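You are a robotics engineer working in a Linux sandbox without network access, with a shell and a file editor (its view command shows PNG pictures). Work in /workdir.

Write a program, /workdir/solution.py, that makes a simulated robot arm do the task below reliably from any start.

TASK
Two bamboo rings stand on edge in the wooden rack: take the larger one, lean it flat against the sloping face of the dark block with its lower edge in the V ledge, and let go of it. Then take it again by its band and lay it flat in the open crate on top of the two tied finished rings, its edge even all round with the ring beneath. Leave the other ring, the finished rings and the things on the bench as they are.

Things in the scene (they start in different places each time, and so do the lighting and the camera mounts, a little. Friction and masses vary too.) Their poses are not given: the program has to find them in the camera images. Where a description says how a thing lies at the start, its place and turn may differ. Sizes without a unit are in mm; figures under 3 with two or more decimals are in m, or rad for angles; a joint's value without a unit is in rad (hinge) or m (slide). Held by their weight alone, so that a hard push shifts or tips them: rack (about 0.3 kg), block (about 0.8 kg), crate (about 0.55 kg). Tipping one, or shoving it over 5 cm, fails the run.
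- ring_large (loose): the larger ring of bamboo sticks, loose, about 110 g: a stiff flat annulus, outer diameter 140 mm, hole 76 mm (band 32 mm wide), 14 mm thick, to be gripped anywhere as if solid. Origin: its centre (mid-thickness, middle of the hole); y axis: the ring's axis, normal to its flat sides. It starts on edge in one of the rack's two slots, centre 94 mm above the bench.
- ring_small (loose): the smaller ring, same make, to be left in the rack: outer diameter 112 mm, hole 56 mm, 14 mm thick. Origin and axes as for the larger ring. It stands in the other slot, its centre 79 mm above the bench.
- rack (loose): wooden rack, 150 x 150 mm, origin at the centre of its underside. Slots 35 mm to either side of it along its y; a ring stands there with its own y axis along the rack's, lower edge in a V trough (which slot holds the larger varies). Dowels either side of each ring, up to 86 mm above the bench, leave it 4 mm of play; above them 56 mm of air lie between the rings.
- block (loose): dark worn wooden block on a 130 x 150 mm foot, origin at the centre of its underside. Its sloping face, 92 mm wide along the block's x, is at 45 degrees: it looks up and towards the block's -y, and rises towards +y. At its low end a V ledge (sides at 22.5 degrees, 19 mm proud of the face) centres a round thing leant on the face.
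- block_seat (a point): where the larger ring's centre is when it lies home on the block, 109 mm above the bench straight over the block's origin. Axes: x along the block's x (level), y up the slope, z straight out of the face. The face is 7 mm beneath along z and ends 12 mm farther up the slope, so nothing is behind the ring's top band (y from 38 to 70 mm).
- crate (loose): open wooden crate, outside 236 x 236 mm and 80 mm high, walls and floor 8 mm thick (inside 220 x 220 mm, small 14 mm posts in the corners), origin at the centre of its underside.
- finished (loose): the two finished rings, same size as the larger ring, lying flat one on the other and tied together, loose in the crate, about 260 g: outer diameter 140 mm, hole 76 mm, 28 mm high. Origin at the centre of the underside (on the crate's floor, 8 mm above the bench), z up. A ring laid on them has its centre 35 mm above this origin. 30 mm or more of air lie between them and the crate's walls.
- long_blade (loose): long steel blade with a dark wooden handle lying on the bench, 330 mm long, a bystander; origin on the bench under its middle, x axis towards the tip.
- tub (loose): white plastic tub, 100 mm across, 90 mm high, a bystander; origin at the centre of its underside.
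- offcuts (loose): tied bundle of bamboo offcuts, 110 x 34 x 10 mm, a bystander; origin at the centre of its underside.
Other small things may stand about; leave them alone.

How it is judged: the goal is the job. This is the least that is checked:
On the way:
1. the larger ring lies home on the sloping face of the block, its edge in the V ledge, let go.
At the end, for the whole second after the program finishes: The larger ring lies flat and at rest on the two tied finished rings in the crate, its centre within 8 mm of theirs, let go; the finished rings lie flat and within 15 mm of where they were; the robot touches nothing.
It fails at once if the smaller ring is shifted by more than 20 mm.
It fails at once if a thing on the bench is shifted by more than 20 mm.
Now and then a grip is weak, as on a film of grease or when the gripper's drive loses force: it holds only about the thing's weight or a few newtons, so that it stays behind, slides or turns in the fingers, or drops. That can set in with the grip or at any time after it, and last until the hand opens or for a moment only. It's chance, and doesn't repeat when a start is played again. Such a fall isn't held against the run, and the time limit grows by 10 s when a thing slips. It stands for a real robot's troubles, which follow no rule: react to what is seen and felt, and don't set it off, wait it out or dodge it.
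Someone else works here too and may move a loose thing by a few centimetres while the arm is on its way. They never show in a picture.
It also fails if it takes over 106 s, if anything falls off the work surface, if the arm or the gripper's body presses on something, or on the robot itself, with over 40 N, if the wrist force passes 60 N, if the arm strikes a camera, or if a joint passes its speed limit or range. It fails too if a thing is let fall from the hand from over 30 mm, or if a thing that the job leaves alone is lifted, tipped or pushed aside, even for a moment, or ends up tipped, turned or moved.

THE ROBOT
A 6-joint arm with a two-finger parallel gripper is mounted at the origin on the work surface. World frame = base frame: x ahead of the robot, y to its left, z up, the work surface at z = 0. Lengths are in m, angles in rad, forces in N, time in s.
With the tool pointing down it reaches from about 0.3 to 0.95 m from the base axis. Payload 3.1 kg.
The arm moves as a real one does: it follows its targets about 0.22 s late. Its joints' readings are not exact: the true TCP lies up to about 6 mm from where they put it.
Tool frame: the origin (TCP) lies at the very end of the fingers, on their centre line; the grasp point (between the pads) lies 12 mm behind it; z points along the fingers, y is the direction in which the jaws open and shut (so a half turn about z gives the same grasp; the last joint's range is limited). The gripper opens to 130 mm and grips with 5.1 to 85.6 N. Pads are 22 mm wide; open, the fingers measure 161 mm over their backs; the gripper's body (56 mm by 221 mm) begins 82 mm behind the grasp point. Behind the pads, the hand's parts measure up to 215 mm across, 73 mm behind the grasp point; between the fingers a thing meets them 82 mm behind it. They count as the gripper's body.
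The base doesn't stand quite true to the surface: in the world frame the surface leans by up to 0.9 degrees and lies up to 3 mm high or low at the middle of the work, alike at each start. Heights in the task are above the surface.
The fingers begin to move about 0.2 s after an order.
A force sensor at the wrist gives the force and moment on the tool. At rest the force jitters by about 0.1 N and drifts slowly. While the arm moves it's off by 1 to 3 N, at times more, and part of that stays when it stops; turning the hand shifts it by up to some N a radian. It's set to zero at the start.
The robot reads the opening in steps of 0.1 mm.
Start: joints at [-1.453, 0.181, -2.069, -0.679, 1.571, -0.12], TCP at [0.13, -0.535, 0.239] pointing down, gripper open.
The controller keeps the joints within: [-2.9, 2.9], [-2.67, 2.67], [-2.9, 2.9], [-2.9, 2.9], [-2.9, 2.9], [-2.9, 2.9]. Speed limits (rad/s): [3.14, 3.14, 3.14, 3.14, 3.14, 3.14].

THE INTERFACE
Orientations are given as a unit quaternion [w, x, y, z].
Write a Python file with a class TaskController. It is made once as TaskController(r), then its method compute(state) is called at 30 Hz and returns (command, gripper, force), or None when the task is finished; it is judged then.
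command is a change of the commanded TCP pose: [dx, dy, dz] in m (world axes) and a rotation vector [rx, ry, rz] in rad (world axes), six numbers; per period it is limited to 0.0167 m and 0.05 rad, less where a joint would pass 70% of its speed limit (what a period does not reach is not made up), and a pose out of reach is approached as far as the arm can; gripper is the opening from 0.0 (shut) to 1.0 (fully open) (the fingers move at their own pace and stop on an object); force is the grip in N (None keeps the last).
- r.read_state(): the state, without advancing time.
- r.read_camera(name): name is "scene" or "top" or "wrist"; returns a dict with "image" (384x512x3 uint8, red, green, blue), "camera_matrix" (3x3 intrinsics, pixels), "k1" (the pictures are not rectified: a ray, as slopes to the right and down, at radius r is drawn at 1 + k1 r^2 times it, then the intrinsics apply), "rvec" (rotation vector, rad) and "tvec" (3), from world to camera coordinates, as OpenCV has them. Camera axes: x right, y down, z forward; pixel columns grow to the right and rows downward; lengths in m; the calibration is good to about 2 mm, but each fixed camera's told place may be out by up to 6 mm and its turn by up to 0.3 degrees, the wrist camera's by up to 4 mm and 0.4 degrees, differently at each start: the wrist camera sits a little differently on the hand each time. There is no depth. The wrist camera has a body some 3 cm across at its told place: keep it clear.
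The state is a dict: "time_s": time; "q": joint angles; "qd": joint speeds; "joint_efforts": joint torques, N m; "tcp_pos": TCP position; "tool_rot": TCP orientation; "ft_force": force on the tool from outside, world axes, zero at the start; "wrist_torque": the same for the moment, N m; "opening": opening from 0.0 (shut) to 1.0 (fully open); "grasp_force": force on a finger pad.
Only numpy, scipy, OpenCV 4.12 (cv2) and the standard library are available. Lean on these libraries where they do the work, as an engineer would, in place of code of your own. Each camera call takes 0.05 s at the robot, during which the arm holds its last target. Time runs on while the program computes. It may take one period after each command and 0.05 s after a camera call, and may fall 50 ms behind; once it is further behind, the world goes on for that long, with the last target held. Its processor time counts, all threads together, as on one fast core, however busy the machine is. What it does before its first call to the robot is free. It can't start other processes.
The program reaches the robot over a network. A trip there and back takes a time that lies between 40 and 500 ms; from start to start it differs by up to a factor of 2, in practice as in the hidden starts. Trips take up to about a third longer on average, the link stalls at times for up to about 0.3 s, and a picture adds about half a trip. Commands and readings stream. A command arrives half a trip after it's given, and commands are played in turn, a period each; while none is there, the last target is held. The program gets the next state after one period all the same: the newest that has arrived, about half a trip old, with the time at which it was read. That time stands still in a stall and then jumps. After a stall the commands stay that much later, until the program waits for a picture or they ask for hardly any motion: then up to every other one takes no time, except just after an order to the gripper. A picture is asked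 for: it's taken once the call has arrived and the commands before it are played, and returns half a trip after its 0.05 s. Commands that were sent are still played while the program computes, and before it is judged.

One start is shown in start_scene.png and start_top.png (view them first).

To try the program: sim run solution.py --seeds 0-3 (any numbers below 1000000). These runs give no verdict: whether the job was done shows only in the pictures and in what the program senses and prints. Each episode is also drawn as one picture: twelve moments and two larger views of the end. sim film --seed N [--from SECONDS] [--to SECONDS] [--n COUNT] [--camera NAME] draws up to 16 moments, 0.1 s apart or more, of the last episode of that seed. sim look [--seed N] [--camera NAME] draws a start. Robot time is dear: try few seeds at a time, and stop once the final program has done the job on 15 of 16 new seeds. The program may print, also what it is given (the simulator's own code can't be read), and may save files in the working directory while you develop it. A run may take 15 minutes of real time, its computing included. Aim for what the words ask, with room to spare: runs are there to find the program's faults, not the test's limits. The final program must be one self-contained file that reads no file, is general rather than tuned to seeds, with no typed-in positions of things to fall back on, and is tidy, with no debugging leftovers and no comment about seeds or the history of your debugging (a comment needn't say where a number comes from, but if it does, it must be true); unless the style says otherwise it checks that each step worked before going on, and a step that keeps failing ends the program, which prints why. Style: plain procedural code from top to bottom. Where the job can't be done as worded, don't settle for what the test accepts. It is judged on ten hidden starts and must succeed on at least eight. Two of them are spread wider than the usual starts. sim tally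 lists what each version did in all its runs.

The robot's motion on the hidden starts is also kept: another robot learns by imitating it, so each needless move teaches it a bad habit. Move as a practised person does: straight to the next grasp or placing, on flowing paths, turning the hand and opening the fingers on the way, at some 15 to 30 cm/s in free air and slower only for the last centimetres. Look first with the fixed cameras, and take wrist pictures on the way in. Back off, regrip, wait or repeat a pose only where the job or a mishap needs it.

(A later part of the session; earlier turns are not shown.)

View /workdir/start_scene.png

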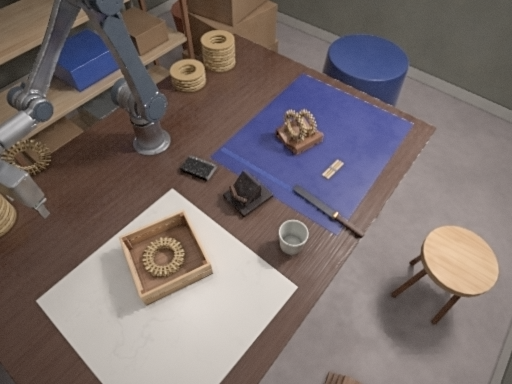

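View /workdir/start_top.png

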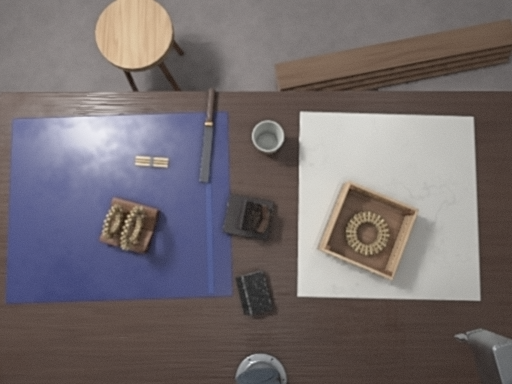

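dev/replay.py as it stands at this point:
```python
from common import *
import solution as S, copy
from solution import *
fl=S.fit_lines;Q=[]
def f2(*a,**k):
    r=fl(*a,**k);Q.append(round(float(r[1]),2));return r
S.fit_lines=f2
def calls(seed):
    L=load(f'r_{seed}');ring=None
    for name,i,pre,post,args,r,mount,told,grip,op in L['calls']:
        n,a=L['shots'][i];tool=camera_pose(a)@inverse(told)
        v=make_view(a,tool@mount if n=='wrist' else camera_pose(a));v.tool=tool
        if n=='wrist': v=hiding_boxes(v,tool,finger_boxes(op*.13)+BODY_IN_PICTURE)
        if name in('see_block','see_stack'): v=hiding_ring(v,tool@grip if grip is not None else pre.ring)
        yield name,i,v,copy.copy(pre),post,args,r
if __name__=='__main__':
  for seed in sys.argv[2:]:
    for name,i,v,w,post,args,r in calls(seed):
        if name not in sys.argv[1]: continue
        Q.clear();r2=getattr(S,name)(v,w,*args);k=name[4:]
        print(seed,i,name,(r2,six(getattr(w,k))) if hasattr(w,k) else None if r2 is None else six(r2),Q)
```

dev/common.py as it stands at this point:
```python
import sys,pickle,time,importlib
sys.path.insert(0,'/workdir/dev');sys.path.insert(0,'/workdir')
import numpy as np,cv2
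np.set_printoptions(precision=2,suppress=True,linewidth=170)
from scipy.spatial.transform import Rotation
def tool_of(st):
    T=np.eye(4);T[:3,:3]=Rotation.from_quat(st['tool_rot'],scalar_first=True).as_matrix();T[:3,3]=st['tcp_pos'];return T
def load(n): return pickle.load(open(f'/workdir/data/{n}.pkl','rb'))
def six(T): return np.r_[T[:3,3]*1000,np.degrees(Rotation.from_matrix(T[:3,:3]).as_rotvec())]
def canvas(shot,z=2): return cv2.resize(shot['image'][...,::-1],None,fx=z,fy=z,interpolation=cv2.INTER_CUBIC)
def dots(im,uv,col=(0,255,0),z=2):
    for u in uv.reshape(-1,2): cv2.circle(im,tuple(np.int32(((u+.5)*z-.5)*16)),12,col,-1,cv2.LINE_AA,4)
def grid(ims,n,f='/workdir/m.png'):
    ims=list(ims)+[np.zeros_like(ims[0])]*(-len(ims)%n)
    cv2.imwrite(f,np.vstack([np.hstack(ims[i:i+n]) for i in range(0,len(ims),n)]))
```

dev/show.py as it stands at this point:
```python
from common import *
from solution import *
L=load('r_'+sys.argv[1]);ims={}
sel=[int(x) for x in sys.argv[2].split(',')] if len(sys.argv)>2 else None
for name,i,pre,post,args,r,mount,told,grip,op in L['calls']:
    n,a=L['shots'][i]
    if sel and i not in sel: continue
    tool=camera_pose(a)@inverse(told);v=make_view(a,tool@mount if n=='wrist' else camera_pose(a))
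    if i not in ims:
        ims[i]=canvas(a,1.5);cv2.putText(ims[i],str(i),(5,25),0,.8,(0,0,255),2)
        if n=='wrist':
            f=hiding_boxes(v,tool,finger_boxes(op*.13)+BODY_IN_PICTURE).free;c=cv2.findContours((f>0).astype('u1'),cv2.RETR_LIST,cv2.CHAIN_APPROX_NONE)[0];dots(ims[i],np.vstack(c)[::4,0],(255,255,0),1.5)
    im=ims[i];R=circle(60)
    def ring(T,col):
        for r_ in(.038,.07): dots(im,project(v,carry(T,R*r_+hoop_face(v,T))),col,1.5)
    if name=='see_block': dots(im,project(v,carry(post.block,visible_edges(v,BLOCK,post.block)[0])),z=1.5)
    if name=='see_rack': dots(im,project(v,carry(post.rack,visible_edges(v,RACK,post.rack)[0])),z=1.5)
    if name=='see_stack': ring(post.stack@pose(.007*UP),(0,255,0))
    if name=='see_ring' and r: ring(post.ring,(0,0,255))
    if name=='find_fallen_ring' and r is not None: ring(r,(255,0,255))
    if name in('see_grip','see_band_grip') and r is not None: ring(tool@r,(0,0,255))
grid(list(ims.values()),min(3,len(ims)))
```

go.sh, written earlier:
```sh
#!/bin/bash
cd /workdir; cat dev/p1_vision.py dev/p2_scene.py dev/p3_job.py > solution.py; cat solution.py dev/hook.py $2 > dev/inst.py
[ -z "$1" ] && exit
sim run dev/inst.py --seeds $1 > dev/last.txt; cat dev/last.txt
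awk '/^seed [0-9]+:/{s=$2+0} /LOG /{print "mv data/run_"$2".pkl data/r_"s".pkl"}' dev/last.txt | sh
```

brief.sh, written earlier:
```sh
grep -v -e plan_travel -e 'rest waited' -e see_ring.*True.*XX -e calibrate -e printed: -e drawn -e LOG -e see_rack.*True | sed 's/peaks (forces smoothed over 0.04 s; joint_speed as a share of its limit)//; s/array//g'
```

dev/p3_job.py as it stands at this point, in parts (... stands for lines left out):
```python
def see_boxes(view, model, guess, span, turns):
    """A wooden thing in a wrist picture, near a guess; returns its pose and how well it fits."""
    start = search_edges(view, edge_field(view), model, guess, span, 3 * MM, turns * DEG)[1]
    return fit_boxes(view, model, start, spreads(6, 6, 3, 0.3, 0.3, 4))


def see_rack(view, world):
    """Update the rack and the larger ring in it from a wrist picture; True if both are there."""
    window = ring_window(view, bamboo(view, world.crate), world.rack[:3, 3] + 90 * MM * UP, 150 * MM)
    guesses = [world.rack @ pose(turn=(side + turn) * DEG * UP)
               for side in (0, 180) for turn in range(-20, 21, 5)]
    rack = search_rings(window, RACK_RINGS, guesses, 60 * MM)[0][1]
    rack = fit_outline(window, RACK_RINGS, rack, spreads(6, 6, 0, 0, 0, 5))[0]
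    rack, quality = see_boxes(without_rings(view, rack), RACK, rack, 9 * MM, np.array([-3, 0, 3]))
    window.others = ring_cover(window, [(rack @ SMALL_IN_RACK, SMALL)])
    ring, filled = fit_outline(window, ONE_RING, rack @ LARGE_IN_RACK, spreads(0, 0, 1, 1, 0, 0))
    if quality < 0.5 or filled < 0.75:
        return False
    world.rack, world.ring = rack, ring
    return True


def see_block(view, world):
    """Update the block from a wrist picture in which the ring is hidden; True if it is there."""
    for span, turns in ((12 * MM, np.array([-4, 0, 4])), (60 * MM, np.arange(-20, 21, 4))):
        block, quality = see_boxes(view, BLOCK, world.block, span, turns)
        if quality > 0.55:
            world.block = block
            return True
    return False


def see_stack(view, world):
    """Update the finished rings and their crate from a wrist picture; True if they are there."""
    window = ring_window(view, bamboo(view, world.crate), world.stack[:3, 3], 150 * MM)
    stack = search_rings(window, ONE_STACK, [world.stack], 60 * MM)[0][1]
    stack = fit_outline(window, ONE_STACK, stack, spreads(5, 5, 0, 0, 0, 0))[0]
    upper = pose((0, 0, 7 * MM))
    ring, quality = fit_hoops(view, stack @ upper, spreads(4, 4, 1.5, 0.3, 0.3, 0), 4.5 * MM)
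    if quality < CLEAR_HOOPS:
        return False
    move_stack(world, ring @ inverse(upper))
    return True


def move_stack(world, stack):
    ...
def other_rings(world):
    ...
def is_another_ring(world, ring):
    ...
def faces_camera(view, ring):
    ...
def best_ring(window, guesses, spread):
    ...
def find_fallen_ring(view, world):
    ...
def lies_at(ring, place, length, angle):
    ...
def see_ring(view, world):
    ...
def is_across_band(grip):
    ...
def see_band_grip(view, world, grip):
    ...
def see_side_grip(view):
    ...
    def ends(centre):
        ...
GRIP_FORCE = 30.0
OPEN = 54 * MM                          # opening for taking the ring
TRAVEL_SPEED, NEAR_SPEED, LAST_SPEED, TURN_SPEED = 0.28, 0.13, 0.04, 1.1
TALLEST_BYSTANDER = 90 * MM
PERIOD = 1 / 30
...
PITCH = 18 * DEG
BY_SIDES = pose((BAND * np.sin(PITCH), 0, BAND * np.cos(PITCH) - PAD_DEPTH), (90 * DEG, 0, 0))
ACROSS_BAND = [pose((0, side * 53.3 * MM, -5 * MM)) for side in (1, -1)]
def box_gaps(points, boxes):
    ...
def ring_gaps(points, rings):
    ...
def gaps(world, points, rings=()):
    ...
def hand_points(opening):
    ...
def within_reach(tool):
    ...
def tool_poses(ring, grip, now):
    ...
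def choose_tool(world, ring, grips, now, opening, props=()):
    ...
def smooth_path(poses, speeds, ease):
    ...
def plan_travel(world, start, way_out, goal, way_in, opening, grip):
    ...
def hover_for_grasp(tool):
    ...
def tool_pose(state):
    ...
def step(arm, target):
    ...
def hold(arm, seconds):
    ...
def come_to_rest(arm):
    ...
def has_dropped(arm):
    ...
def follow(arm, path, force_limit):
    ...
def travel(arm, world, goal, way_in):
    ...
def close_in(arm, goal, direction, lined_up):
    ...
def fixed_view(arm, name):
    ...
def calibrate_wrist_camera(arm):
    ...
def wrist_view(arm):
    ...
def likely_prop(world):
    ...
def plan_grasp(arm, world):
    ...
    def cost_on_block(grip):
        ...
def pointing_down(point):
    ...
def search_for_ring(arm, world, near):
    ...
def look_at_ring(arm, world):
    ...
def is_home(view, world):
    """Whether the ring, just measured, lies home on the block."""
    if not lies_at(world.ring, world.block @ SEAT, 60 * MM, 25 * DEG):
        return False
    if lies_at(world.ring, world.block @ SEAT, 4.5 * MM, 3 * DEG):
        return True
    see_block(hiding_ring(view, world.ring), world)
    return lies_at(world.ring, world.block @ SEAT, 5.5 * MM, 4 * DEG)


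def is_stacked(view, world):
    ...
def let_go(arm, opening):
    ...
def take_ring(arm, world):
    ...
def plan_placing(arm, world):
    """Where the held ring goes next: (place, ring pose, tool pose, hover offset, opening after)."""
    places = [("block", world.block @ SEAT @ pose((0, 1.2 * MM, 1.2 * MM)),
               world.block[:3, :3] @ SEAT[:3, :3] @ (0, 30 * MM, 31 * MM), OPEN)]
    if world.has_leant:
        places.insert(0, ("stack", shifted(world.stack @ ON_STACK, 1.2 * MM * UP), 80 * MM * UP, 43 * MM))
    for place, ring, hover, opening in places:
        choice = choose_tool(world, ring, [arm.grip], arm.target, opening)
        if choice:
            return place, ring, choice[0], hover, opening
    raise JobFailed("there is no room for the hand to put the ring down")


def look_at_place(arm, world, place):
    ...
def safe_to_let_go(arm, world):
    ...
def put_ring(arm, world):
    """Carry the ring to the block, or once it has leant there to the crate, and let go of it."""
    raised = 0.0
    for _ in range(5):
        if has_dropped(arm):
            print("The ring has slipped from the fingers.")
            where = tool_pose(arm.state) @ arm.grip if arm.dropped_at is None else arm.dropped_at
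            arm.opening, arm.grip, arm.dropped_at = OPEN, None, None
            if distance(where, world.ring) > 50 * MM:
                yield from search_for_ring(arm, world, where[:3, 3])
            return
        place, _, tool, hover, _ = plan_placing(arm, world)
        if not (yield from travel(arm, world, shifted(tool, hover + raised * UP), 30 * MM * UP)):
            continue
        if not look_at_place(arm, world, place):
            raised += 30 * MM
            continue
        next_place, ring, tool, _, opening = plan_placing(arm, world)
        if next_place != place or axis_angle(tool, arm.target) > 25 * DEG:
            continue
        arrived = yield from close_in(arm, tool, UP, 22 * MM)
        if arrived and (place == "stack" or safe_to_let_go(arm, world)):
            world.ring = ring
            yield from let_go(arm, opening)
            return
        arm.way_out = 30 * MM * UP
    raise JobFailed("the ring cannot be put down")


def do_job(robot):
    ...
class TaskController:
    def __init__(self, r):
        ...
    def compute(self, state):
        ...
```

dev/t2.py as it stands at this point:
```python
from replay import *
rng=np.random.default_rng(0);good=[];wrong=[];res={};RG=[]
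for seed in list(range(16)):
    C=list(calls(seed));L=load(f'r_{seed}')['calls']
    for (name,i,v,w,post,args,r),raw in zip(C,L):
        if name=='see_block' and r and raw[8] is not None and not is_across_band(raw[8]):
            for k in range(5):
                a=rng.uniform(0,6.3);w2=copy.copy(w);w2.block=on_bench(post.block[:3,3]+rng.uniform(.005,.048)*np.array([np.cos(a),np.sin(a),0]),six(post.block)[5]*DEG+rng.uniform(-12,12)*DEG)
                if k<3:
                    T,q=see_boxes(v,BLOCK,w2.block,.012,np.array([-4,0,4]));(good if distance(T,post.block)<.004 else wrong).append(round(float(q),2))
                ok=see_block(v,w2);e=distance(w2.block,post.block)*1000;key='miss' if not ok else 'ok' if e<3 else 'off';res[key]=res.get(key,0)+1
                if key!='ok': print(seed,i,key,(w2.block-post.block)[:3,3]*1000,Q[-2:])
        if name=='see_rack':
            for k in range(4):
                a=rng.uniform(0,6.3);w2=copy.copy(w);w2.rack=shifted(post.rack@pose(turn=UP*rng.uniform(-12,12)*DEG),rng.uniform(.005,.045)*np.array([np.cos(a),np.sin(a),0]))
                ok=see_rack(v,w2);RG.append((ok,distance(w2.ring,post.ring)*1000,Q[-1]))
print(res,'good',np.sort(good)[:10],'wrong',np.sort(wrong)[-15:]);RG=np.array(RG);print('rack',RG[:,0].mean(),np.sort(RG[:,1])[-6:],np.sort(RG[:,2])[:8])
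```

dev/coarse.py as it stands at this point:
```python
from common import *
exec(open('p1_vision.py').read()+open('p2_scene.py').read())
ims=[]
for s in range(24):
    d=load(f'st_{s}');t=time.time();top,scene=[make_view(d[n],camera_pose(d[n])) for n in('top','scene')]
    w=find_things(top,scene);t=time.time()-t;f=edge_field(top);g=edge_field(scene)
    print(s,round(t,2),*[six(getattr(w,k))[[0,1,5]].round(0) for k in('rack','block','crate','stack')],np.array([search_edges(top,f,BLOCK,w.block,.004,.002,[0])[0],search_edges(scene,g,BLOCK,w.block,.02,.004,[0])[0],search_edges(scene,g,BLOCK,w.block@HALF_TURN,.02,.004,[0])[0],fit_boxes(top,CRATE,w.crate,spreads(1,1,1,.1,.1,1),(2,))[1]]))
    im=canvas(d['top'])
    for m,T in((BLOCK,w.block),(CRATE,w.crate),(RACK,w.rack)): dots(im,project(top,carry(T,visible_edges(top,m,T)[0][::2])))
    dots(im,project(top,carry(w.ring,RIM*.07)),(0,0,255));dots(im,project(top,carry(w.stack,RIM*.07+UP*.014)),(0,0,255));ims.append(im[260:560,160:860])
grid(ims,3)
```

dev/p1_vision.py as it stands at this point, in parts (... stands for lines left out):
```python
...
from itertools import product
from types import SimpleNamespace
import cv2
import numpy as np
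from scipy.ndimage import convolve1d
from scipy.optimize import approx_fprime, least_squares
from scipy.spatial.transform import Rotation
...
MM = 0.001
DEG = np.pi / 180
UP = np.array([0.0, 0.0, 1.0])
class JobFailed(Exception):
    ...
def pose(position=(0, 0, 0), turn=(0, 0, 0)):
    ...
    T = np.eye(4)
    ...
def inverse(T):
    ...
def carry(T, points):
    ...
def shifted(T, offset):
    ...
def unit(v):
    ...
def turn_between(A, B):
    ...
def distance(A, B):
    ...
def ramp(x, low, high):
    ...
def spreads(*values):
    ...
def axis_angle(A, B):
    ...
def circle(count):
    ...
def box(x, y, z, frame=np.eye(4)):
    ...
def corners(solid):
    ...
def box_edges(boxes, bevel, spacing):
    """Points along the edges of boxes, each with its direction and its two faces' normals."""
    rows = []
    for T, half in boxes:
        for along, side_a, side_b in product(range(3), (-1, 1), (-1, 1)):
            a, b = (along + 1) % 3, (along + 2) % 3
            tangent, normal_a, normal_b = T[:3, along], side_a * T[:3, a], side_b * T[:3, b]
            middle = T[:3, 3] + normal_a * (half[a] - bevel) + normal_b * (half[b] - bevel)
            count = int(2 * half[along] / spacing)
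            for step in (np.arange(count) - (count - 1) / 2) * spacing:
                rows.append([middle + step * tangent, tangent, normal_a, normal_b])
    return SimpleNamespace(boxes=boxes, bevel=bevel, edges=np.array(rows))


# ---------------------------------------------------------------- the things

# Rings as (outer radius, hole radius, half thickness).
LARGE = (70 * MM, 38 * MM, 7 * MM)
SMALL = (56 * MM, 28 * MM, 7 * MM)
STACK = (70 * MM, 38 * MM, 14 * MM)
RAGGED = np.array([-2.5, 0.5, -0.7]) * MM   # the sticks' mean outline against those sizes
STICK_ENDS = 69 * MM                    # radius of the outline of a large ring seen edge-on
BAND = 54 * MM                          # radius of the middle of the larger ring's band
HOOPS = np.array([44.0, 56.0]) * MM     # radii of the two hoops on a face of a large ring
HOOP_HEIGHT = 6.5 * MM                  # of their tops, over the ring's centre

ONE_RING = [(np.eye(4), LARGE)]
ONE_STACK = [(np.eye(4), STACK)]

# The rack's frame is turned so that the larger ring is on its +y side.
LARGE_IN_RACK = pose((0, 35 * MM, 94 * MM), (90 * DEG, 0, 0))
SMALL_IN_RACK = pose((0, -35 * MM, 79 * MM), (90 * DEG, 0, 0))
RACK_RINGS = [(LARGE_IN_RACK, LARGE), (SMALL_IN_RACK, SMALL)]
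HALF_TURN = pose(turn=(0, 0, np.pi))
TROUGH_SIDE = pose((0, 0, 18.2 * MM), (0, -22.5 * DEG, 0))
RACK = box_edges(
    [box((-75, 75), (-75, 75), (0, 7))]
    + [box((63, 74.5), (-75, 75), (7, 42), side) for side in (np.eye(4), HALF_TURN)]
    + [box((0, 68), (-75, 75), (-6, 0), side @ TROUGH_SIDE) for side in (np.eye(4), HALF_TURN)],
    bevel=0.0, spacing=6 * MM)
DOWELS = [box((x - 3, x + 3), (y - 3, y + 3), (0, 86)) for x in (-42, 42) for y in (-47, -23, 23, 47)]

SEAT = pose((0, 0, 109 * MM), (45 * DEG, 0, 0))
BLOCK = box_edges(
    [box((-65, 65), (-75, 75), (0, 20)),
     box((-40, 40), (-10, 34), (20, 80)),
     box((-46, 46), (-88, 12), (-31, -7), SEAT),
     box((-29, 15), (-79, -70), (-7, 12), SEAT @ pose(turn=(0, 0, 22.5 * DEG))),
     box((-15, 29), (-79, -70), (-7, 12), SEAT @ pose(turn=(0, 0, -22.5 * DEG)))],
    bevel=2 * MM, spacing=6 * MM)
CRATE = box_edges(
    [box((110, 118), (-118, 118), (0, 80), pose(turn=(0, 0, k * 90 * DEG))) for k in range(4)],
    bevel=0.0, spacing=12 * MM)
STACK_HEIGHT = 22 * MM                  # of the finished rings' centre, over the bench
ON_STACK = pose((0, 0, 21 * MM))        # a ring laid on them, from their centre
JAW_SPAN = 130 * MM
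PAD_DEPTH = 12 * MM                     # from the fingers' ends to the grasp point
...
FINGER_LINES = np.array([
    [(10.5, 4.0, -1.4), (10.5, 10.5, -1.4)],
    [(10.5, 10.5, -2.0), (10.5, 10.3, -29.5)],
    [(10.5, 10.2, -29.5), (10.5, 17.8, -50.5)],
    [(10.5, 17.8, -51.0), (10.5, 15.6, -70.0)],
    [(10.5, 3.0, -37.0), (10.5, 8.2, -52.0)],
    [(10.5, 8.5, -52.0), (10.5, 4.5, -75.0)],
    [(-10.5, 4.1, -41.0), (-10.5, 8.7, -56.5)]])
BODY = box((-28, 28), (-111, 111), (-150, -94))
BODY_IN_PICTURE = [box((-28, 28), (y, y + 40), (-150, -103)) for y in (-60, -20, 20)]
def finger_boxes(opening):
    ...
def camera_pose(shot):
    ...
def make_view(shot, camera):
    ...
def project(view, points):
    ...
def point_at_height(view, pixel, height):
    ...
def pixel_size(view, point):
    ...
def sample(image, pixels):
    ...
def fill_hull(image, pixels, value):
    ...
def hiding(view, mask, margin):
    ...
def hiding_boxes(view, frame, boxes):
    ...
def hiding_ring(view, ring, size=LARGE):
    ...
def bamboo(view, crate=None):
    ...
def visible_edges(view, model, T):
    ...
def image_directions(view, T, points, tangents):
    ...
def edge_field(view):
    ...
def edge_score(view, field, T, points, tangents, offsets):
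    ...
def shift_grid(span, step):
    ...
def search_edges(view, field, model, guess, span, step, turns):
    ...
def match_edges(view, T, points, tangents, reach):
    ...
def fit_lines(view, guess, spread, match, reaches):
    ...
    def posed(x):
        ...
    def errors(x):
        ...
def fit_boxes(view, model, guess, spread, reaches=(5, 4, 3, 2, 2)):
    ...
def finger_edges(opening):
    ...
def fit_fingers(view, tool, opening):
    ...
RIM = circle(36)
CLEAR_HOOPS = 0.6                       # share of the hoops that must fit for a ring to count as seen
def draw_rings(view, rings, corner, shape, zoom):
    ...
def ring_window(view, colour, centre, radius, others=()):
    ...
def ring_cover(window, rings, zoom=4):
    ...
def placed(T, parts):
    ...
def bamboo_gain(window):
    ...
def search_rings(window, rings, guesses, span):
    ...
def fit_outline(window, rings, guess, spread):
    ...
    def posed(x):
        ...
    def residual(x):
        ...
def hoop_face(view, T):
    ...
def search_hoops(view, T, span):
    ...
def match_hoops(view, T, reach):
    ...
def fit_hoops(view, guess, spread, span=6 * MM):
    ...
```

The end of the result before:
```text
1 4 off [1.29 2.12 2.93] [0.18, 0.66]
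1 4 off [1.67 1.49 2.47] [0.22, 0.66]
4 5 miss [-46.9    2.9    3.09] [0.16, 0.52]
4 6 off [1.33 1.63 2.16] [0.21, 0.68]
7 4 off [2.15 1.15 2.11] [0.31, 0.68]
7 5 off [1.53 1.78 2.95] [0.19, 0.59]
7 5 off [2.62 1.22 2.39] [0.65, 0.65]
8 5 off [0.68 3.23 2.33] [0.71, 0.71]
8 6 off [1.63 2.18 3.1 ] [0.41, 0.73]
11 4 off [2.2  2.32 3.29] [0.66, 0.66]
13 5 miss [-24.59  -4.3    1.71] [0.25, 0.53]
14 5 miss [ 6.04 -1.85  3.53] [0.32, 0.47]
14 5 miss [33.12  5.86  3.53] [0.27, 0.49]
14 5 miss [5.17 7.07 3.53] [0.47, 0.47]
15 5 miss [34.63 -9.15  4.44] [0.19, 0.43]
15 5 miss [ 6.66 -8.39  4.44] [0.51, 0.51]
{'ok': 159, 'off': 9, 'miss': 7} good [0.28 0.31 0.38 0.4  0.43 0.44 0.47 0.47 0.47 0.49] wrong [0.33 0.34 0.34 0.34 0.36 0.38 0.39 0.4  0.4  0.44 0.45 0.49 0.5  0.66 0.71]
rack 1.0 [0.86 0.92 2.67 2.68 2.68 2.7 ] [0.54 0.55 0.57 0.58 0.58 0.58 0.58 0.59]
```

```bash
cd /workdir/dev; export OMP_NUM_THREADS=1; python3 - <<'E'
s=open('p3_job.py').read()
s=s.replace('''    return fit_boxes(view, model, start, spreads(6, 6, 3, 0.3, 0.3, 4))
''','''    sight = unit(start[:3, 3] - view.eye)
    fits = [fit_boxes(view, model, shifted(start, depth * MM * sight), spreads(6, 6, 3, 0.2, 0.2, 4))
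            for depth in (-4, 0, 4)]
    return max(fits, key=lambda fit: fit[1])
''')
a=s.index('    for span, turns in ((12');b=s.index('def see_stack')
s=s[:a]+'''    block, quality = see_boxes(view, BLOCK, world.block, 12 * MM, np.arange(-4, 5, 2))
    if quality < 0.58:
        farther = see_boxes(view, BLOCK, world.block, 60 * MM, np.arange(-18, 19, 3))
        block, quality = max((block, quality), farther, key=lambda fit: fit[1])
    if quality < 0.48:
        return False
    world.block = block
    return True


'''+s[b:]
s=s.replace("if quality < 0.5 or filled < 0.75:","if quality < 0.42 or filled < 0.75:")
s=s.replace("(0, 30 * MM, 31 * MM)","(0, 25 * MM, 37 * MM)").replace("pose((0, 1.2 * MM, 1.2 * MM))","pose((0, 0.8 * MM, 1.2 * MM))")
s=s.replace("next_place, ring, tool, _, opening = plan_placing","next_place, ring, tool, hover, opening = plan_placing").replace("close_in(arm, tool, UP, 22 * MM)","close_in(arm, tool, unit(hover), 22 * MM)")
s=s.replace('''    if lies_at(world.ring, world.block @ SEAT, 4.5 * MM, 3 * DEG):
        return True
    see_block(hiding_ring(view, world.ring), world)
    return lies_at(world.ring, world.block @ SEAT, 5.5 * MM, 4 * DEG)
''','''    # The hand has turned since it saw the block, which alone makes some millimetres of difference.
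    if not lies_at(world.ring, world.block @ SEAT, 6 * MM, 4 * DEG):
        see_block(hiding_ring(view, world.ring), world)
    return lies_at(world.ring, world.block @ SEAT, 6 * MM, 4 * DEG)
''')
open('p3_job.py','w').write(s)
E
./go.sh; sed -i 's/Q\[-2:\]/Q/; s/Q\[-1\]))/max(Q[-3:])))/; s/ok=see_block/Q.clear();ok=see_block/' t2.py; python3 t2.py
```

```text
1 4 off [1.45 1.5  2.27] [0.16, 0.18, 0.17, 0.6, 0.67, 0.63]
6 5 off [0.7  1.26 3.02] [0.25, 0.26, 0.26, 0.75, 0.75, 0.65]
6 5 off [1.62 1.22 2.89] [0.33, 0.34, 0.26, 0.76, 0.69, 0.67]
7 4 off [2.6  1.71 2.69] [0.69, 0.69, 0.68]
7 5 off [0.45 1.12 3.14] [0.29, 0.27, 0.25, 0.69, 0.66, 0.66]
8 5 off [1.49 3.62 3.17] [0.74, 0.74, 0.71]
8 6 off [2.24 2.68 4.29] [0.45, 0.5, 0.51, 0.77, 0.72, 0.7]
8 6 off [2.95 3.2  5.09] [0.3, 0.31, 0.25, 0.73, 0.72, 0.69]
8 6 off [1.45 1.93 2.39] [0.41, 0.41, 0.39, 0.71, 0.75, 0.74]
8 6 off [1.29 1.23 2.51] [0.27, 0.24, 0.21, 0.73, 0.72, 0.71]
10 5 off [-0.64 -0.77 -3.4 ] [0.21, 0.21, 0.19, 0.57, 0.58, 0.6]
13 5 miss [-24.59  -4.3    1.71] [0.2, 0.25, 0.24, 0.45, 0.47, 0.45]
15 5 miss [34.63 -9.15  4.44] [0.21, 0.19, 0.18, 0.45, 0.43, 0.46]
{'ok': 162, 'off': 11, 'miss': 2} good [0.28 0.31 0.38 0.44 0.46 0.49 0.5  0.5  0.51 0.51] wrong [0.34 0.34 0.34 0.36 0.37 0.38 0.39 0.39 0.4  0.43 0.45 0.47 0.47 0.48 0.7 ]
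rack 1.0 [1.25 1.39 2.17 2.69 2.72 2.73] [0.62 0.64 0.64 0.64 0.65 0.65 0.66 0.66]
```

```bash
cd /workdir/dev; export OMP_NUM_THREADS=1; cat > t3.py <<'E'
from replay import *
V=[]
for seed in range(16):
    L=load(f'r_{seed}')['calls'];n=0
    for (name,i,v,w,post,args,r),raw in zip(calls(seed),L):
        if name=='see_block' and r and raw[8] is not None and not is_across_band(raw[8]) and n<2:
            n+=1;B=post.block;s=unit(B[:3,3]-v.eye);V.append((v,shifted(B,s*(-.0005-B[2,3])/s[2])))
def model(d):
    hf,fx,fy,pw,py,ph,ts,y0,sw,bev,top=d
    return box_edges([box((-fx,fx),(-fy,fy),(0,hf)),box((-pw,pw),(-10,py),(hf,ph)),box((-sw,sw),(y0,top),(-7-ts,-7),SEAT)]+BLOCK.boxes[3:],bev*MM,6*MM)
def ev(d,sp=spreads(3,3,.15,.1,.1,2)):
    m=model(d);out=[]
    for v,B in V:
        T,q=fit_boxes(v,m,B,sp,(4,3,2,2));p,t=visible_edges(v,m,T);px,n,w,iv=match_edges(v,T,p,t,2);e=((project(v,carry(T,p))-px)*n).sum(1)
        out.append(((w*np.exp(-(e/.8)**2)).sum()/iv.sum(),q,T[2,3]*1000))
    return np.array(out)
d=[20,65,75,40,34,80,24,-88,46,2,12]
for rep in range(2):
  for k in(0,3,4,5,6,7,9,1,2,8,10):
    vals=d[k]+(np.arange(-3,4) if k in(0,3,4,5,6,7) else np.array([-1,-.5,0,.5,1]))*(1 if rep==0 else .5)
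    sc=[ev(d[:k]+[x]+d[k+1:])[:,0].mean() for x in vals];b=float(vals[int(np.argmax(sc))]);print(k,b,np.array(sc)*100)
    if k not in(1,2,8,10): d[k]=b
print(d)
for dd in(d,[20,65,75,40,34,80,24,-88,46,2,12]):
    o=ev(dd,spreads(6,6,3,.2,.2,4));print(o.mean(0),o.std(0),o.min(0))
E
python3 t3.py
```

```text
0 19.0 [46.3  47.94 48.92 48.09 47.11 44.39 43.15]
3 40.0 [43.29 44.24 46.14 48.92 46.16 45.45 44.88]
4 34.0 [43.19 43.45 46.79 48.92 46.31 43.83 41.68]
5 82.0 [48.37 48.7  49.21 48.92 49.99 51.03 49.61]
6 26.0 [46.88 47.81 48.57 51.03 51.69 52.16 48.98]
7 -87.0 [51.51 51.66 51.95 52.16 52.25 52.02 51.79]
9 2.5 [50.1  51.37 52.25 52.37 51.63]
1 65.0 [48.78 50.88 52.37 51.07 49.31]
2 75.0 [48.27 51.02 52.37 51.19 48.65]
8 45.5 [51.95 52.53 52.37 50.86 49.68]
10 11.0 [52.57 52.44 52.37 52.28 52.11]
0 18.5 [50.76 51.51 52.37 52.37 51.74 50.22 49.18]
3 40.5 [48.09 48.87 50.73 52.37 52.73 50.51 49.01]
4 34.0 [45.22 47.83 51.68 52.73 50.15 49.17 48.9 ]
5 82.0 [52.14 52.3  52.64 52.73 52.53 51.79 51.33]
6 26.0 [51.2  51.31 52.34 52.73 50.88 49.07 47.83]
7 -88.0 [52.59 52.79 52.69 52.73 52.52 52.37 52.27]
9 2.5 [51.94 52.48 52.79 52.72 52.39]
1 65.25 [50.37 51.51 52.79 53.01 52.51]
2 75.25 [50.23 51.9  52.79 52.96 52.31]
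8 45.75 [52.78 53.03 52.79 51.93 51.04]
10 11.5 [52.86 52.79 52.79 52.58 52.53]
[18.5, 65, 75, 40.5, 34.0, 82.0, 26.0, -88.0, 46, 2.5, 12]
[ 0.55  0.75 -0.43] [0.07 0.06 0.67] [ 0.45  0.65 -1.75]
[ 0.51  0.71 -1.35] [0.06 0.07 0.77] [ 0.39  0.56 -3.15]
```

```bash
cd /workdir/dev; export OMP_NUM_THREADS=1; python3 - <<'E'
s=open('p1_vision.py').read()
s=s.replace("(-75, 75), (0, 20))","(-75, 75), (0, 18.5))").replace("box((-40, 40), (-10, 34), (20, 80))","box((-40.5, 40.5), (-10, 34), (18.5, 82))").replace("(-88, 12), (-31, -7)","(-88, 12), (-33, -7)").replace("bevel=2 * MM","bevel=2.5 * MM")
open('p1_vision.py','w').write(s)
E
./go.sh; python3 t2.py | tail -5; python3 coarse.py | awk '{print $1,$2,$6,$7,$8,$9}' | head -24 | tr '\n' ';'
cat > fault.py <<'E'

_F={16:(0,42,'drop'),17:(0,58,'drop'),18:(1,24,'drop'),19:(1,44,'drop'),20:(1,0,'weak'),21:(1,62,'drop'),22:(0,24,'drop'),23:(1,34,'drop')}
_S={'n':-1,'k':0,'held':False}
def FAULT(o,st,arm):
    if 'seed' not in _S:
        tv=np.array(_LOG['shots'][0][1]['tvec']);_S['seed']=[s for s in _F if np.allclose(_TV[s],tv,atol=1e-5)][0]
    n,k,kind=_F[_S['seed']];held=arm.grip is not None
    if held and not _S['held']: _S['n']+=1;_S['k']=0
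    _S['held']=held;_S['k']+=1
    if _S['n']==n and held:
        if kind=='drop' and k<=_S['k']<k+5: return o[0],st['opening']*0+(.2 if n==0 else .34),o[2]
        if kind=='weak': return o[0],o[1],5.1
    return o
E
python3 - <<'E'
from common import *
open('fault.py','a').write('_TV='+repr({s:np.array(load(f'st_{s}')['top']['tvec']).tolist() for s in range(24)})+'\n')
E
./go.sh 16-23 dev/fault.py | sh brief.sh | cut -c1-170
```

```text
15 5 off [1.42 0.52 3.25] [0.22, 0.21, 0.2, 0.64, 0.61, 0.62]
15 5 off [1.54 0.54 3.38] [0.18, 0.2, 0.2, 0.63, 0.62, 0.6]
15 5 off [1.51 0.58 3.34] [0.47, 0.48, 0.46, 0.46, 0.65, 0.61]
{'ok': 146, 'off': 29} good [0.31 0.36 0.43 0.46 0.51 0.59 0.6  0.61 0.66 0.66] wrong [0.39 0.4  0.42 0.42 0.44 0.46 0.46 0.48 0.5  0.51 0.51 0.52 0.58 0.73 0.79]
rack 1.0 [1.25 1.39 2.17 2.69 2.72 2.73] [0.62 0.64 0.64 0.64 0.65 0.65 0.66 0.66]
0 0.84 [569. -9. 6.] [;1 0.85 [598. 35. -8.] [;2 0.95 [513. 99. -2.] [;3 0.76 [586. 118. 8.] [;4 0.83 -176.] [606. 5. 16.];5 0.83 [428. -12. 9.] [;6 0.79 [450. -54. 8.] [;7 0.93 -172.] [557. -77. -0.];8 0.76 -146.] [498. 31. 8.];9 0.95 -178.] [513. 36. 14.];10 0.78 -173.] [491. 61. 9.];11 0.84 -180.] [475. -71. -9.];12 0.93 [480. -58. -1.] [;13 0.91 [555. -71. 8.] [;14 0.82 [557. 28. -6.] [;15 0.86 [649. -59. -15.] [;16 0.88 [574. -23. 14.] [;17 0.77 -179.] [487. 47. 9.];18 0.82 [429. -14. 14.] [;19 0.98 [600. 34. 7.] [;20 0.85 [482. 53. -13.] [;21 0.86 [574. -52. 8.] [;22 0.9 [427. -54. -7.] [;23 0.88 [417. 123. -5.] [;seed 16: ran (31.85 s, 1.73 s of it while the program computed)
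  : {'wrist_N': 2.25, 'joint_speed': 0.47}; upsets: ['block was moved 20 mm at 4.8 s']
    [6.07] see_ring (0.12s) True [529.3 255.8  93. ] moved [ 0.7  8.6 -1.   0.1 -0.2  0.4] q 0.7
    [7.88] take True 13.9 30.0 err [ 0.3  0.6 -0.2  0.1 -0.   0.1] F [-0.2  1.2  0.7]
    The ring has slipped from the fingers.
    [11.99] find_fallen_ring (0.72s) (([464.4,  85.3,  17.8]), ([-9.7, 10.4, 99. ]))
    [14.99] see_ring (0.02s) True [464.3  85.3  18.2] moved [-0.2  0.   0.5 -0.1  0.  -0. ] q 0.93
    [16.69] take True 33.4 29.4 err [-0.5 -1.  -0.7 -0.1  0.1 -0. ] F [-0.3 -0.2  0.6]
    [19.93] see_band_grip (0.02s) [ 0.1  0.1 -0.4 -0.1 -0.4  0. ] q 0.89 open 33.4
    [19.93] see_block (0.29s) True [598.2 -16.4  -0.5] moved [24.2  6.3 -0.5 -0.2  0.4  0.5] q 0.8
    [21.64] see_band_grip (0.02s) [-0.   0.   0.  -0.4  0.2 -0. ] q 0.89 open 33.4
    [21.64] see_block (0.06s) True [599.4 -18.9   3.8] moved [ 1.2 -2.5  4.3 -0.1  0.1 -0.6] q 0.69
    [23.4] see_ring (0.02s) True [599.4 -16.6 109.4] moved [ 0.4 -0.1 -0.6 -0.4 -0.5 -0.4] q 0.93
    [23.4] is_home (0.00s) True [-0.5 -1.  -3.9] 0.5
    The ring lies home on the block.
    [25.07] take True 33.5 29.6 err [ 0.4 -0.7  1.1 -0.  -0.   0. ] F [0.1 0.2 0.2]
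    [27.38] see_band_grip (0.02s) [-0.9  0.9  1.7 -0.5 -0.2  0. ] q 0.88 open 33.3
    [27.38] see_stack (0.03s) True [ 613.4 -247.3   22.8] moved [ 5.1  9.9  0.8 -0.   0.   0. ] q 0.79
    [30.38] see_ring (0.02s) True [ 613.1 -247.9   43.6] moved [-0.4 -0.6 -1.4 -0.1  0.2 -0. ] q 0.93
    The ring lies on the finished rings, 0.7 mm off their centre.
seed 17: ran (32.9 s, 2.08 s of it while the program computed)
  : {'wrist_N': 10.8, 'joint_speed': 0.3}
    [6.85] see_ring (0.11s) True [574.2 262.   91.8] moved [ 2.6 -4.3 -2.2 -0.2 -0.2  0.8] q 0.76
    [8.7] take True 13.9 30.1 err [ 0.2  0.5 -0.1  0.  -0.   0.1] F [-0.   1.   0.4]
    [11.4] see_block (0.08s) True [489.5  45.3  -1.7] moved [ 2.5 -1.3 -1.9  0.   0.1  1.3] q 0.72
    The ring has slipped from the fingers.
    [13.87] find_fallen_ring (0.73s) (([492.9,  45. , 110.6]), ([ 10.2, -63.3,  76.7]))
    [16.48] see_ring (0.02s) True [493.2  44.9 111.3] moved [ 0.3 -0.1  0.7 -0.3 -0.8 -0.6] q 0.93
    [16.48] see_block (0.06s) True [492.4  44.3  -0.2] moved [ 2.9 -0.9  1.5  0.1 -0.1 -1.3] q 0.63
    [16.48] is_home (0.06s) False [0.8 2.4 1.2] 5.8
    [18.24] take True 32.5 28.3 err [ 0.   0.8 -0.4  0.1  0.1 -0. ] F [-0.4 -1.4 -1.5]
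    [19.93] see_band_grip (0.02s) [-0.3 -0.4 -0.9 -0.4  1.5 -0. ] q 0.91 open 32.3
    [19.93] see_block (0.07s) True [491.7  46.   -2.1] moved [-0.7  1.7 -1.9  0.2  0.  -0.5] q 0.53
    [21.45] see_band_grip (0.02s) [ 0.1 -0.  -1.1 -0.1  0.8 -0. ] q 0.9 open 32.3
    [21.45] see_block (0.27s) True [497.4  46.2  -0.3] moved [ 5.6  0.2  1.8 -0.1  0.   1.2] q 0.44
    [23.55] see_ring (0.03s) True [493.4  44.9 110.9] moved [ 1.5 -0.2  2.6 -0.7 -0.5 -0.4] q 0.93
    [23.55] is_home (0.00s) True [-4.3  1.5  1.6] 1.7
    The ring lies home on the block.
    [25.25] take True 32.2 28.2 err [ 0.4 -0.9  1.2 -0.  -0.1 -0. ] F [ 0.5 -0.3  0. ]
    [28.3] see_band_grip (0.02s) [-0.7  0.5  2.1  0.1 -0.8 -0. ] q 0.88 open 32.1
    [28.3] see_stack (0.04s) True [ 508.8 -374.3   21.7] moved [ 7.3 -1.2 -0.3 -0.   0.   0. ] q 0.8
    [31.38] see_ring (0.03s) True [ 508.4 -375.5   44.1] moved [-0.4 -1.2  0.1 -0.1 -0.2  0. ] q 0.93
    The ring lies on the finished rings, 1.8 mm off their centre.
seed 18: ran (36.7 s, 1.92 s of it while the program computed)
  : {'wrist_N': 36.15, 'joint_speed': 0.37}; upsets: ['block was moved 35 mm at 12.7 s']
    [7.47] see_ring (0.11s) True [436.2 417.2  92.9] moved [-6.7  0.8 -1.1 -0.1 -0.1 -0.4] q 0.66
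    [9.47] take True 13.9 30.0 err [ 0.1  0.4 -0.1  0.  -0.   0.1] F [ 0.6 -0.5 -0. ]
    [13.2] see_block (0.35s) True [456.7   1.6   0.8] moved [27.3 15.8  1.1  0.   0.1 -0.8] q 0.7
    [15.25] see_block (0.07s) True [456.8   1.9   1.6] moved [ 0.1  0.3  0.8 -0.2  0.1  0.2] q 0.71
    [18.81] see_ring (0.03s) True [459.    2.4 110.8] moved [ 2.   1.1 -0.4 -0.2 -0.2 -0.1] q 0.91
    [18.81] is_home (0.00s) True [ 1.8 -0.1  0.3] 0.4
    The ring lies home on the block.
    [20.52] take True 32.3 29.0 err [-0.4  0.3 -0.7  0.2  0.  -0.1] F [-0.   0.6 -0.5]
    The ring has slipped from the fingers.
    [24.48] find_fallen_ring (0.75s) (([444. , -78. ,  54.3]), ([-12. , -63.2,  76.6]))
    [27.15] see_ring (0.03s) True [443.2 -78.8  52.9] moved [-0.8 -0.7 -1.4 -0.7 -0.6 -0.6] q 0.91
    [29.05] take True 33.8 35.1 err [ 3.6  0.   2.7  0.3 -0.6 -0.4] F [ 1.4 -0.9 11.4]
    [32.03] see_band_grip (0.02s) [-5.2  0.2  4.9 -1.1  2.   0. ] q 0.89 open 33.8
    [32.03] see_stack (0.03s) True [ 435.1 -382.1   21.9] moved [ 0.3  0.3 -0.3  0.  -0.   0. ] q 0.79
    [35.14] see_ring (0.02s) True [ 435.1 -383.5   44.8] moved [-0.  -1.4  0.7 -0.1 -0.1 -0. ] q 0.93
    The ring lies on the finished rings, 2.3 mm off their centre.
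seed 19: ran (34.13 s, 1.99 s of it while the program computed)
  : {'wrist_N': 6.36, 'joint_speed': 0.38}
    [6.72] see_ring (0.11s) True [569.8 296.3  93.8] moved [-8.9 -0.9 -0.2  0.1  0.   1.9] q 0.71
    [8.58] take True 13.9 30.5 err [ 0.2  0.6 -0.2  0.  -0.   0.1] F [ 2.  -1.7 -4.8]
    [11.44] see_block (0.08s) True [592.3  36.8   1.7] moved [-7.5  3.1  1.7  0.2  0.1 -0.4] q 0.67
    [12.88] see_block (0.07s) True [591.4  34.8  -1.2] moved [-1.  -2.1 -2.9 -0.2 -0.   0.1] q 0.82
    [16.25] see_ring (0.02s) True [592.6  36.1 109. ] moved [ 0.1  0.1 -3.2 -1.1 -0.5 -0.4] q 0.91
    [16.25] is_home (0.00s) True [ 1.3  1.7 -0.1] 1.1
    The ring lies home on the block.
    [17.98] take True 32.3 27.9 err [ 0.1 -0.  -0.4  0.1 -0.  -0.1] F [ 0.2 -0.1  0. ]
    The ring has slipped from the fingers.
    [22.52] find_fallen_ring (0.89s) (([ 570.1, -186.1,    7.6]), ([  0.2,  -0. , 100. ]))
    [25.43] see_ring (0.02s) True [ 566.6 -188.1    6.5] moved [-3.5 -2.  -1.1  0.2  0.1 -0. ] q 0.93
    [27.12] take True 32.3 28.2 err [-0.2 -0.2 -0.7 -0.   0.   0. ] F [ 0.1 -0.3  1.6]
    [29.62] see_band_grip (0.02s) [-0.7  0.6 -2.   0.9 -1.   0. ] q 0.91 open 32.2
    [29.62] see_stack (0.03s) True [ 553.4 -386.3   21.2] moved [-6.7  1.4 -0.6  0.  -0.1  0. ] q 0.79
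    [32.62] see_ring (0.02s) True [ 554.1 -388.8   44.3] moved [ 0.8 -2.5  0.9  0.7  0.2  0. ] q 0.93
    The ring lies on the finished rings, 3.4 mm off their centre.
seed 20: ran (29.49 s, 1.37 s of it while the program computed)
  : {'wrist_N': 8.45, 'joint_speed': 0.35}; upsets: ['block was moved 26 mm at 5.2 s']
    [7.12] see_ring (0.13s) True [554.5 292.   93.9] moved [-2.3  8.7 -0.1  0.1  0.1  0.2] q 0.68
    [9.08] take True 13.9 29.9 err [ 0.1  0.6 -0.   0.1  0.   0.1] F [-0.6  2.4  0.5]
    [12.17] see_block (0.35s) True [459.3  78.    1.2] moved [-22.2  24.9   1.    0.2   0.   -0.2] q 0.62
    [14.64] see_block (0.06s) True [456.   76.7  -1.5] moved [-3.2 -1.3 -2.7  0.   0.1  1.3] q 0.82
    [16.26] see_block (0.07s) True [455.8  76.5  -0.5] moved [-0.2 -0.2  1.  -0.2  0.3 -0.1] q 0.88
    [19.78] see_ring (0.03s) True [458.   78.2 112. ] moved [ 1.8  2.1  3.1 -0.9 -0.7 -0.9] q 0.93
    [19.78] is_home (0.00s) True [1.  3.9 1.1] 1.5
    The ring lies home on the block.
    [21.57] take True 32.9 28.8 err [-0.1 -0.2 -0.3  0.1  0.1 -0.1] F [-0.3 -0.1 -1.4]
    [24.19] see_band_grip (0.02s) [-0.8  0.   0.2 -0.3 -2.8  0. ] q 0.83 open 33.6
    [24.19] see_stack (0.03s) True [ 492.9 -189.4   22.2] moved [-1.5 11.4 -0.   0.  -0.   0. ] q 0.77
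    [27.93] see_ring (0.02s) True [ 492.7 -189.7   43.6] moved [-0.2 -0.3 -0.8  0.9  0.4  0. ] q 0.93
    The ring lies on the finished rings, 0.5 mm off their centre.
seed 21: ran (34.4 s, 1.57 s of it while the program computed)
  : {'wrist_N': 53.21, 'joint_speed': 0.32}
    [6.76] see_ring (0.10s) True [504.6 236.7  93.9] moved [-11.6  -0.9  -0.1   0.   -0.1   2.3] q 0.71
    [8.75] take True 13.9 30.0 err [ 0.3  0.4 -0.1  0.1 -0.   0.2] F [ 0.7 -0.5 -0.9]
    [11.88] see_block (0.06s) True [567.3 -53.1  -0.6] moved [-6.9 -1.3 -0.6  0.  -0.   2.7] q 0.73
    [13.48] see_block (0.07s) True [567.2 -53.3  -0.1] moved [-0.1 -0.1  0.4 -0.2  0.1  0.3] q 0.76
    [17.02] see_ring (0.03s) True [569.4 -52.4 110. ] moved [ 2.1  1.1  0.2 -0.5 -0.5 -0.4] q 0.93
    [17.02] is_home (0.00s) True [2.1 0.9 0.7] 0.9
    The ring lies home on the block.
    [18.74] take True 32.7 29.0 err [-0.5  0.4 -0.9  0.2  0.1 -0.1] F [-0.4  2.   2.5]
    [21.41] see_band_grip (0.02s) [ 0.4  0.2 -1.  -0.   0.3  0. ] q 0.91 open 32.5
    [21.41] see_stack (0.03s) True [ 566.5 -337.2   22.5] moved [-3.6  1.1  0.3  0.   0.   0. ] q 0.79
    The ring has slipped from the fingers.
    Met something with 45 N; giving way.
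    [24.1] find_fallen_ring (0.63s) (([ 570.4, -313.8,   44.7]), ([ -1.2,  -1.3, 100. ]))
    [26.16] see_ring (0.02s) True [ 570.1 -313.3   43. ] moved [-0.3  0.5 -1.7 -0.   0.9  0. ] q 0.93
    [27.9] take True 32.6 28.6 err [ 0.4 -0.9  1.1 -0.  -0.1  0. ] F [-0.6 -0.3  0.5]
    [29.77] see_band_grip (0.02s) [-0.7 -1.7  1.1  0.  -0.3  0. ] q 0.88 open 32.5
    [29.77] see_stack (0.03s) True [ 570.6 -338.5   22.2] moved [ 4.2 -1.3 -0.3 -0.  -0.   0. ] q 0.79
    [32.84] see_ring (0.03s) True [ 571.2 -339.3   42.9] moved [ 0.6 -0.8 -1.5  0.4  0.3 -0. ] q 0.93
    The ring lies on the finished rings, 1.0 mm off their centre.
seed 22: ran (32.87 s, 1.68 s of it while the program computed)
  : {'wrist_N': 13.9, 'joint_speed': 0.32}
    [6.49] see_ring (0.10s) True [532.3 224.3  95.5] moved [ 1.6  5.6  1.5 -0.4 -0.1  0.9] q 0.61
    [8.32] take True 13.9 30.2 err [-0.4  0.7 -0.7 -0.   0.   0.1] F [0.2 0.4 1. ]
    The ring has slipped from the fingers.
    [11.89] find_fallen_ring (0.56s) (([529.5, 223.5,  84.9]), ([ 27.1, -96.2,   1.1]))
    [13.82] see_ring (0.11s) True [530.7 224.9  94.9] moved [  1.2   1.5  10.    7.4 -18.7  -1.5] q 0.76
    [15.53] take True 13.9 30.2 err [ 0.6 -0.7 -0.4 -0.1  0.  -0.1] F [ 0.6 -7.   1.4]
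    [18.57] see_block (0.06s) True [424.1 -48.3  -1.4] moved [-2.9  5.6 -1.4 -0.  -0.1 -0.4] q 0.72
    [20.07] see_block (0.07s) True [424.8 -48.6   0.1] moved [ 0.8 -0.2  1.5  0.1  0.   0.7] q 0.76
    [23.45] see_ring (0.02s) True [426.2 -47.9 112.1] moved [ 2.3  0.7  3.  -1.9 -0.5 -0.8] q 0.93
    [23.45] is_home (0.00s) True [1.4 2.8 1.4] 2.4
    The ring lies home on the block.
    [25.12] take True 33.6 29.5 err [ 0.1  0.2 -0.4  0.1 -0.1 -0. ] F [-0.1 -0.3 -0. ]
    [27.77] see_band_grip (0.02s) [-0.8  0.6 -0.6  1.3 -2.6 -0. ] q 0.91 open 33.5
    [27.77] see_stack (0.03s) True [ 586.8 -321.1   21.8] moved [ 2.8  8.6 -0.2  0.  -0.   0. ] q 0.77
    [31.36] see_ring (0.02s) True [ 587.8 -321.7   43.5] moved [ 1.  -0.6 -0.4  0.2 -0.   0. ] q 0.93
    The ring lies on the finished rings, 1.4 mm off their centre.
seed 23: ran (37.63 s, 1.95 s of it while the program computed)
  : {'wrist_N': 4.29, 'joint_speed': 0.35}; upsets: ['block was moved 27 mm at 5.3 s']
    [7.46] see_ring (0.12s) True [591.8 348.2  92.6] moved [-6.5  5.9 -1.4 -1.8  0.2 -0. ] q 0.87
    [9.49] take True 13.9 30.0 err [ 0.2  0.5  0.2  0.1 -0.   0. ] F [-0.4  1.5  0.1]
    [13.24] see_block (0.34s) True [433.9 148.    3.1] moved [16.6 25.2  3.1  0.2 -0.  -0.9] q 0.62
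    [15.28] see_block (0.06s) True [432.9 146.5   0.4] moved [-1.  -1.6 -2.7 -0.1  0.3  0.2] q 0.76
    [18.77] see_ring (0.03s) True [433.9 147.9 110.8] moved [ 0.1  0.5 -2.7 -0.6  0.6  0.6] q 0.93
    [18.77] is_home (0.00s) True [ 0.3  2.2 -0.1] 0.6
    The ring lies home on the block.
    [20.65] take True 32.2 30.0 err [-0.2  0.2 -0.2  0.1  0.1 -0.1] F [ 0.2 -0.2 -0. ]
    The ring has slipped from the fingers.
    [24.87] find_fallen_ring (0.71s) (([529.2,   8.2,   7.4]), ([ -0.1,   0.5, 100. ]))
    [27.71] see_ring (0.03s) True [528.7   7.1   7.9] moved [-0.5 -1.2  0.5  0.6  0.4 -0. ] q 0.93
    [29.47] take True 32.8 28.9 err [ 0.1 -0.8 -0.4  0.  -0.  -0. ] F [-0.5  0.3  0.9]
    [32.32] see_band_grip (0.02s) [ 0.   0.5  0.  -0.2  0.1 -0. ] q 0.9 open 32.6
    [32.32] see_stack (0.03s) True [ 611.3 -228.3   21.8] moved [ 0.2  8.  -0.2 -0.  -0.   0. ] q 0.79
    [36.06] see_ring (0.03s) True [ 611.5 -228.7   42.6] moved [ 0.2 -0.5 -1.4  0.5  0.9 -0. ] q 0.93
    The ring lies on the finished rings, 0.6 mm off their centre.
8 run
```

```bash
cd /workdir/dev; export OMP_NUM_THREADS=1; python3 show.py 18 8,9; cd ..; sim film --seed 18 --from 27.6 --to 30.4 --n 12 --camera wrist; cd dev; python3 - <<'E'
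from replay import *
L=load('r_18');last=0
for st,o,T in L['ticks']:
    t=st['time_s']
    if 27.8<t<29.8 and t-last>.08: last=t;print(round(t,2),st['tcp_pos']*1000,st['ft_force'],round(st['opening']*130,1),round(st['grasp_force'],1))
E
```

View /workdir/m.png

```text
picture: /workdir/pics/part_1_18.png
27.81 [444.9  -70.93 128.19] [ 0.81 -0.76 -0.29] 54.0 0.0
27.92 [446.09 -70.68 127.37] [ 0.62 -0.33 -0.52] 54.0 0.0
28.01 [448.4  -69.85 125.31] [ 0.73 -0.67 -0.58] 54.0 0.0
28.11 [451.66 -67.41 120.93] [ 0.22 -1.26  0.18] 54.0 0.0
28.22 [454.84 -62.31 113.47] [ 0.44 -1.02 -0.12] 54.0 0.0
28.32 [457.07 -56.   105.07] [ 0.05 -0.28 -0.06] 54.0 0.0
28.42 [458.67 -49.72  97.08] [ 0.76 -0.37 -0.55] 54.0 0.0
28.52 [459.79 -44.65  90.89] [ 0.38  0.02 -1.  ] 54.0 0.0
28.61 [461.46 -42.23  87.87] [-6.3  -4.81 17.46] 54.0 7.3
28.71 [464.69 -40.89  87.68] [-5.46 -7.2  24.73] 53.9 10.5
28.82 [466.3  -40.03  87.56] [-7.62 -7.47 32.04] 53.9 12.9
28.92 [466.83 -39.82  87.48] [-8.64 -7.78 34.79] 53.8 13.8
29.02 [464.6  -38.86  84.71] [-0.56 -0.59  6.77] 35.5 5.5
29.11 [465.22 -37.9   85.13] [ 1.85 -3.7  12.77] 33.8 35.7
29.21 [465.24 -37.86  85.11] [ 1.06 -4.15 13.31] 33.8 35.9
29.32 [465.26 -37.86  85.1 ] [ 0.83 -4.14 13.64] 33.8 36.0
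29.42 [465.26 -37.86  85.1 ] [ 0.83 -4.08 13.74] 33.8 36.0
29.52 [465.26 -37.86  85.1 ] [ 0.67 -3.99 13.69] 33.8 36.0
29.62 [465.26 -37.86  85.1 ] [ 0.72 -4.   13.65] 33.8 36.0
29.7 [465.26 -37.86  85.1 ] [ 0.69 -4.1  13.75] 33.8 36.0
```

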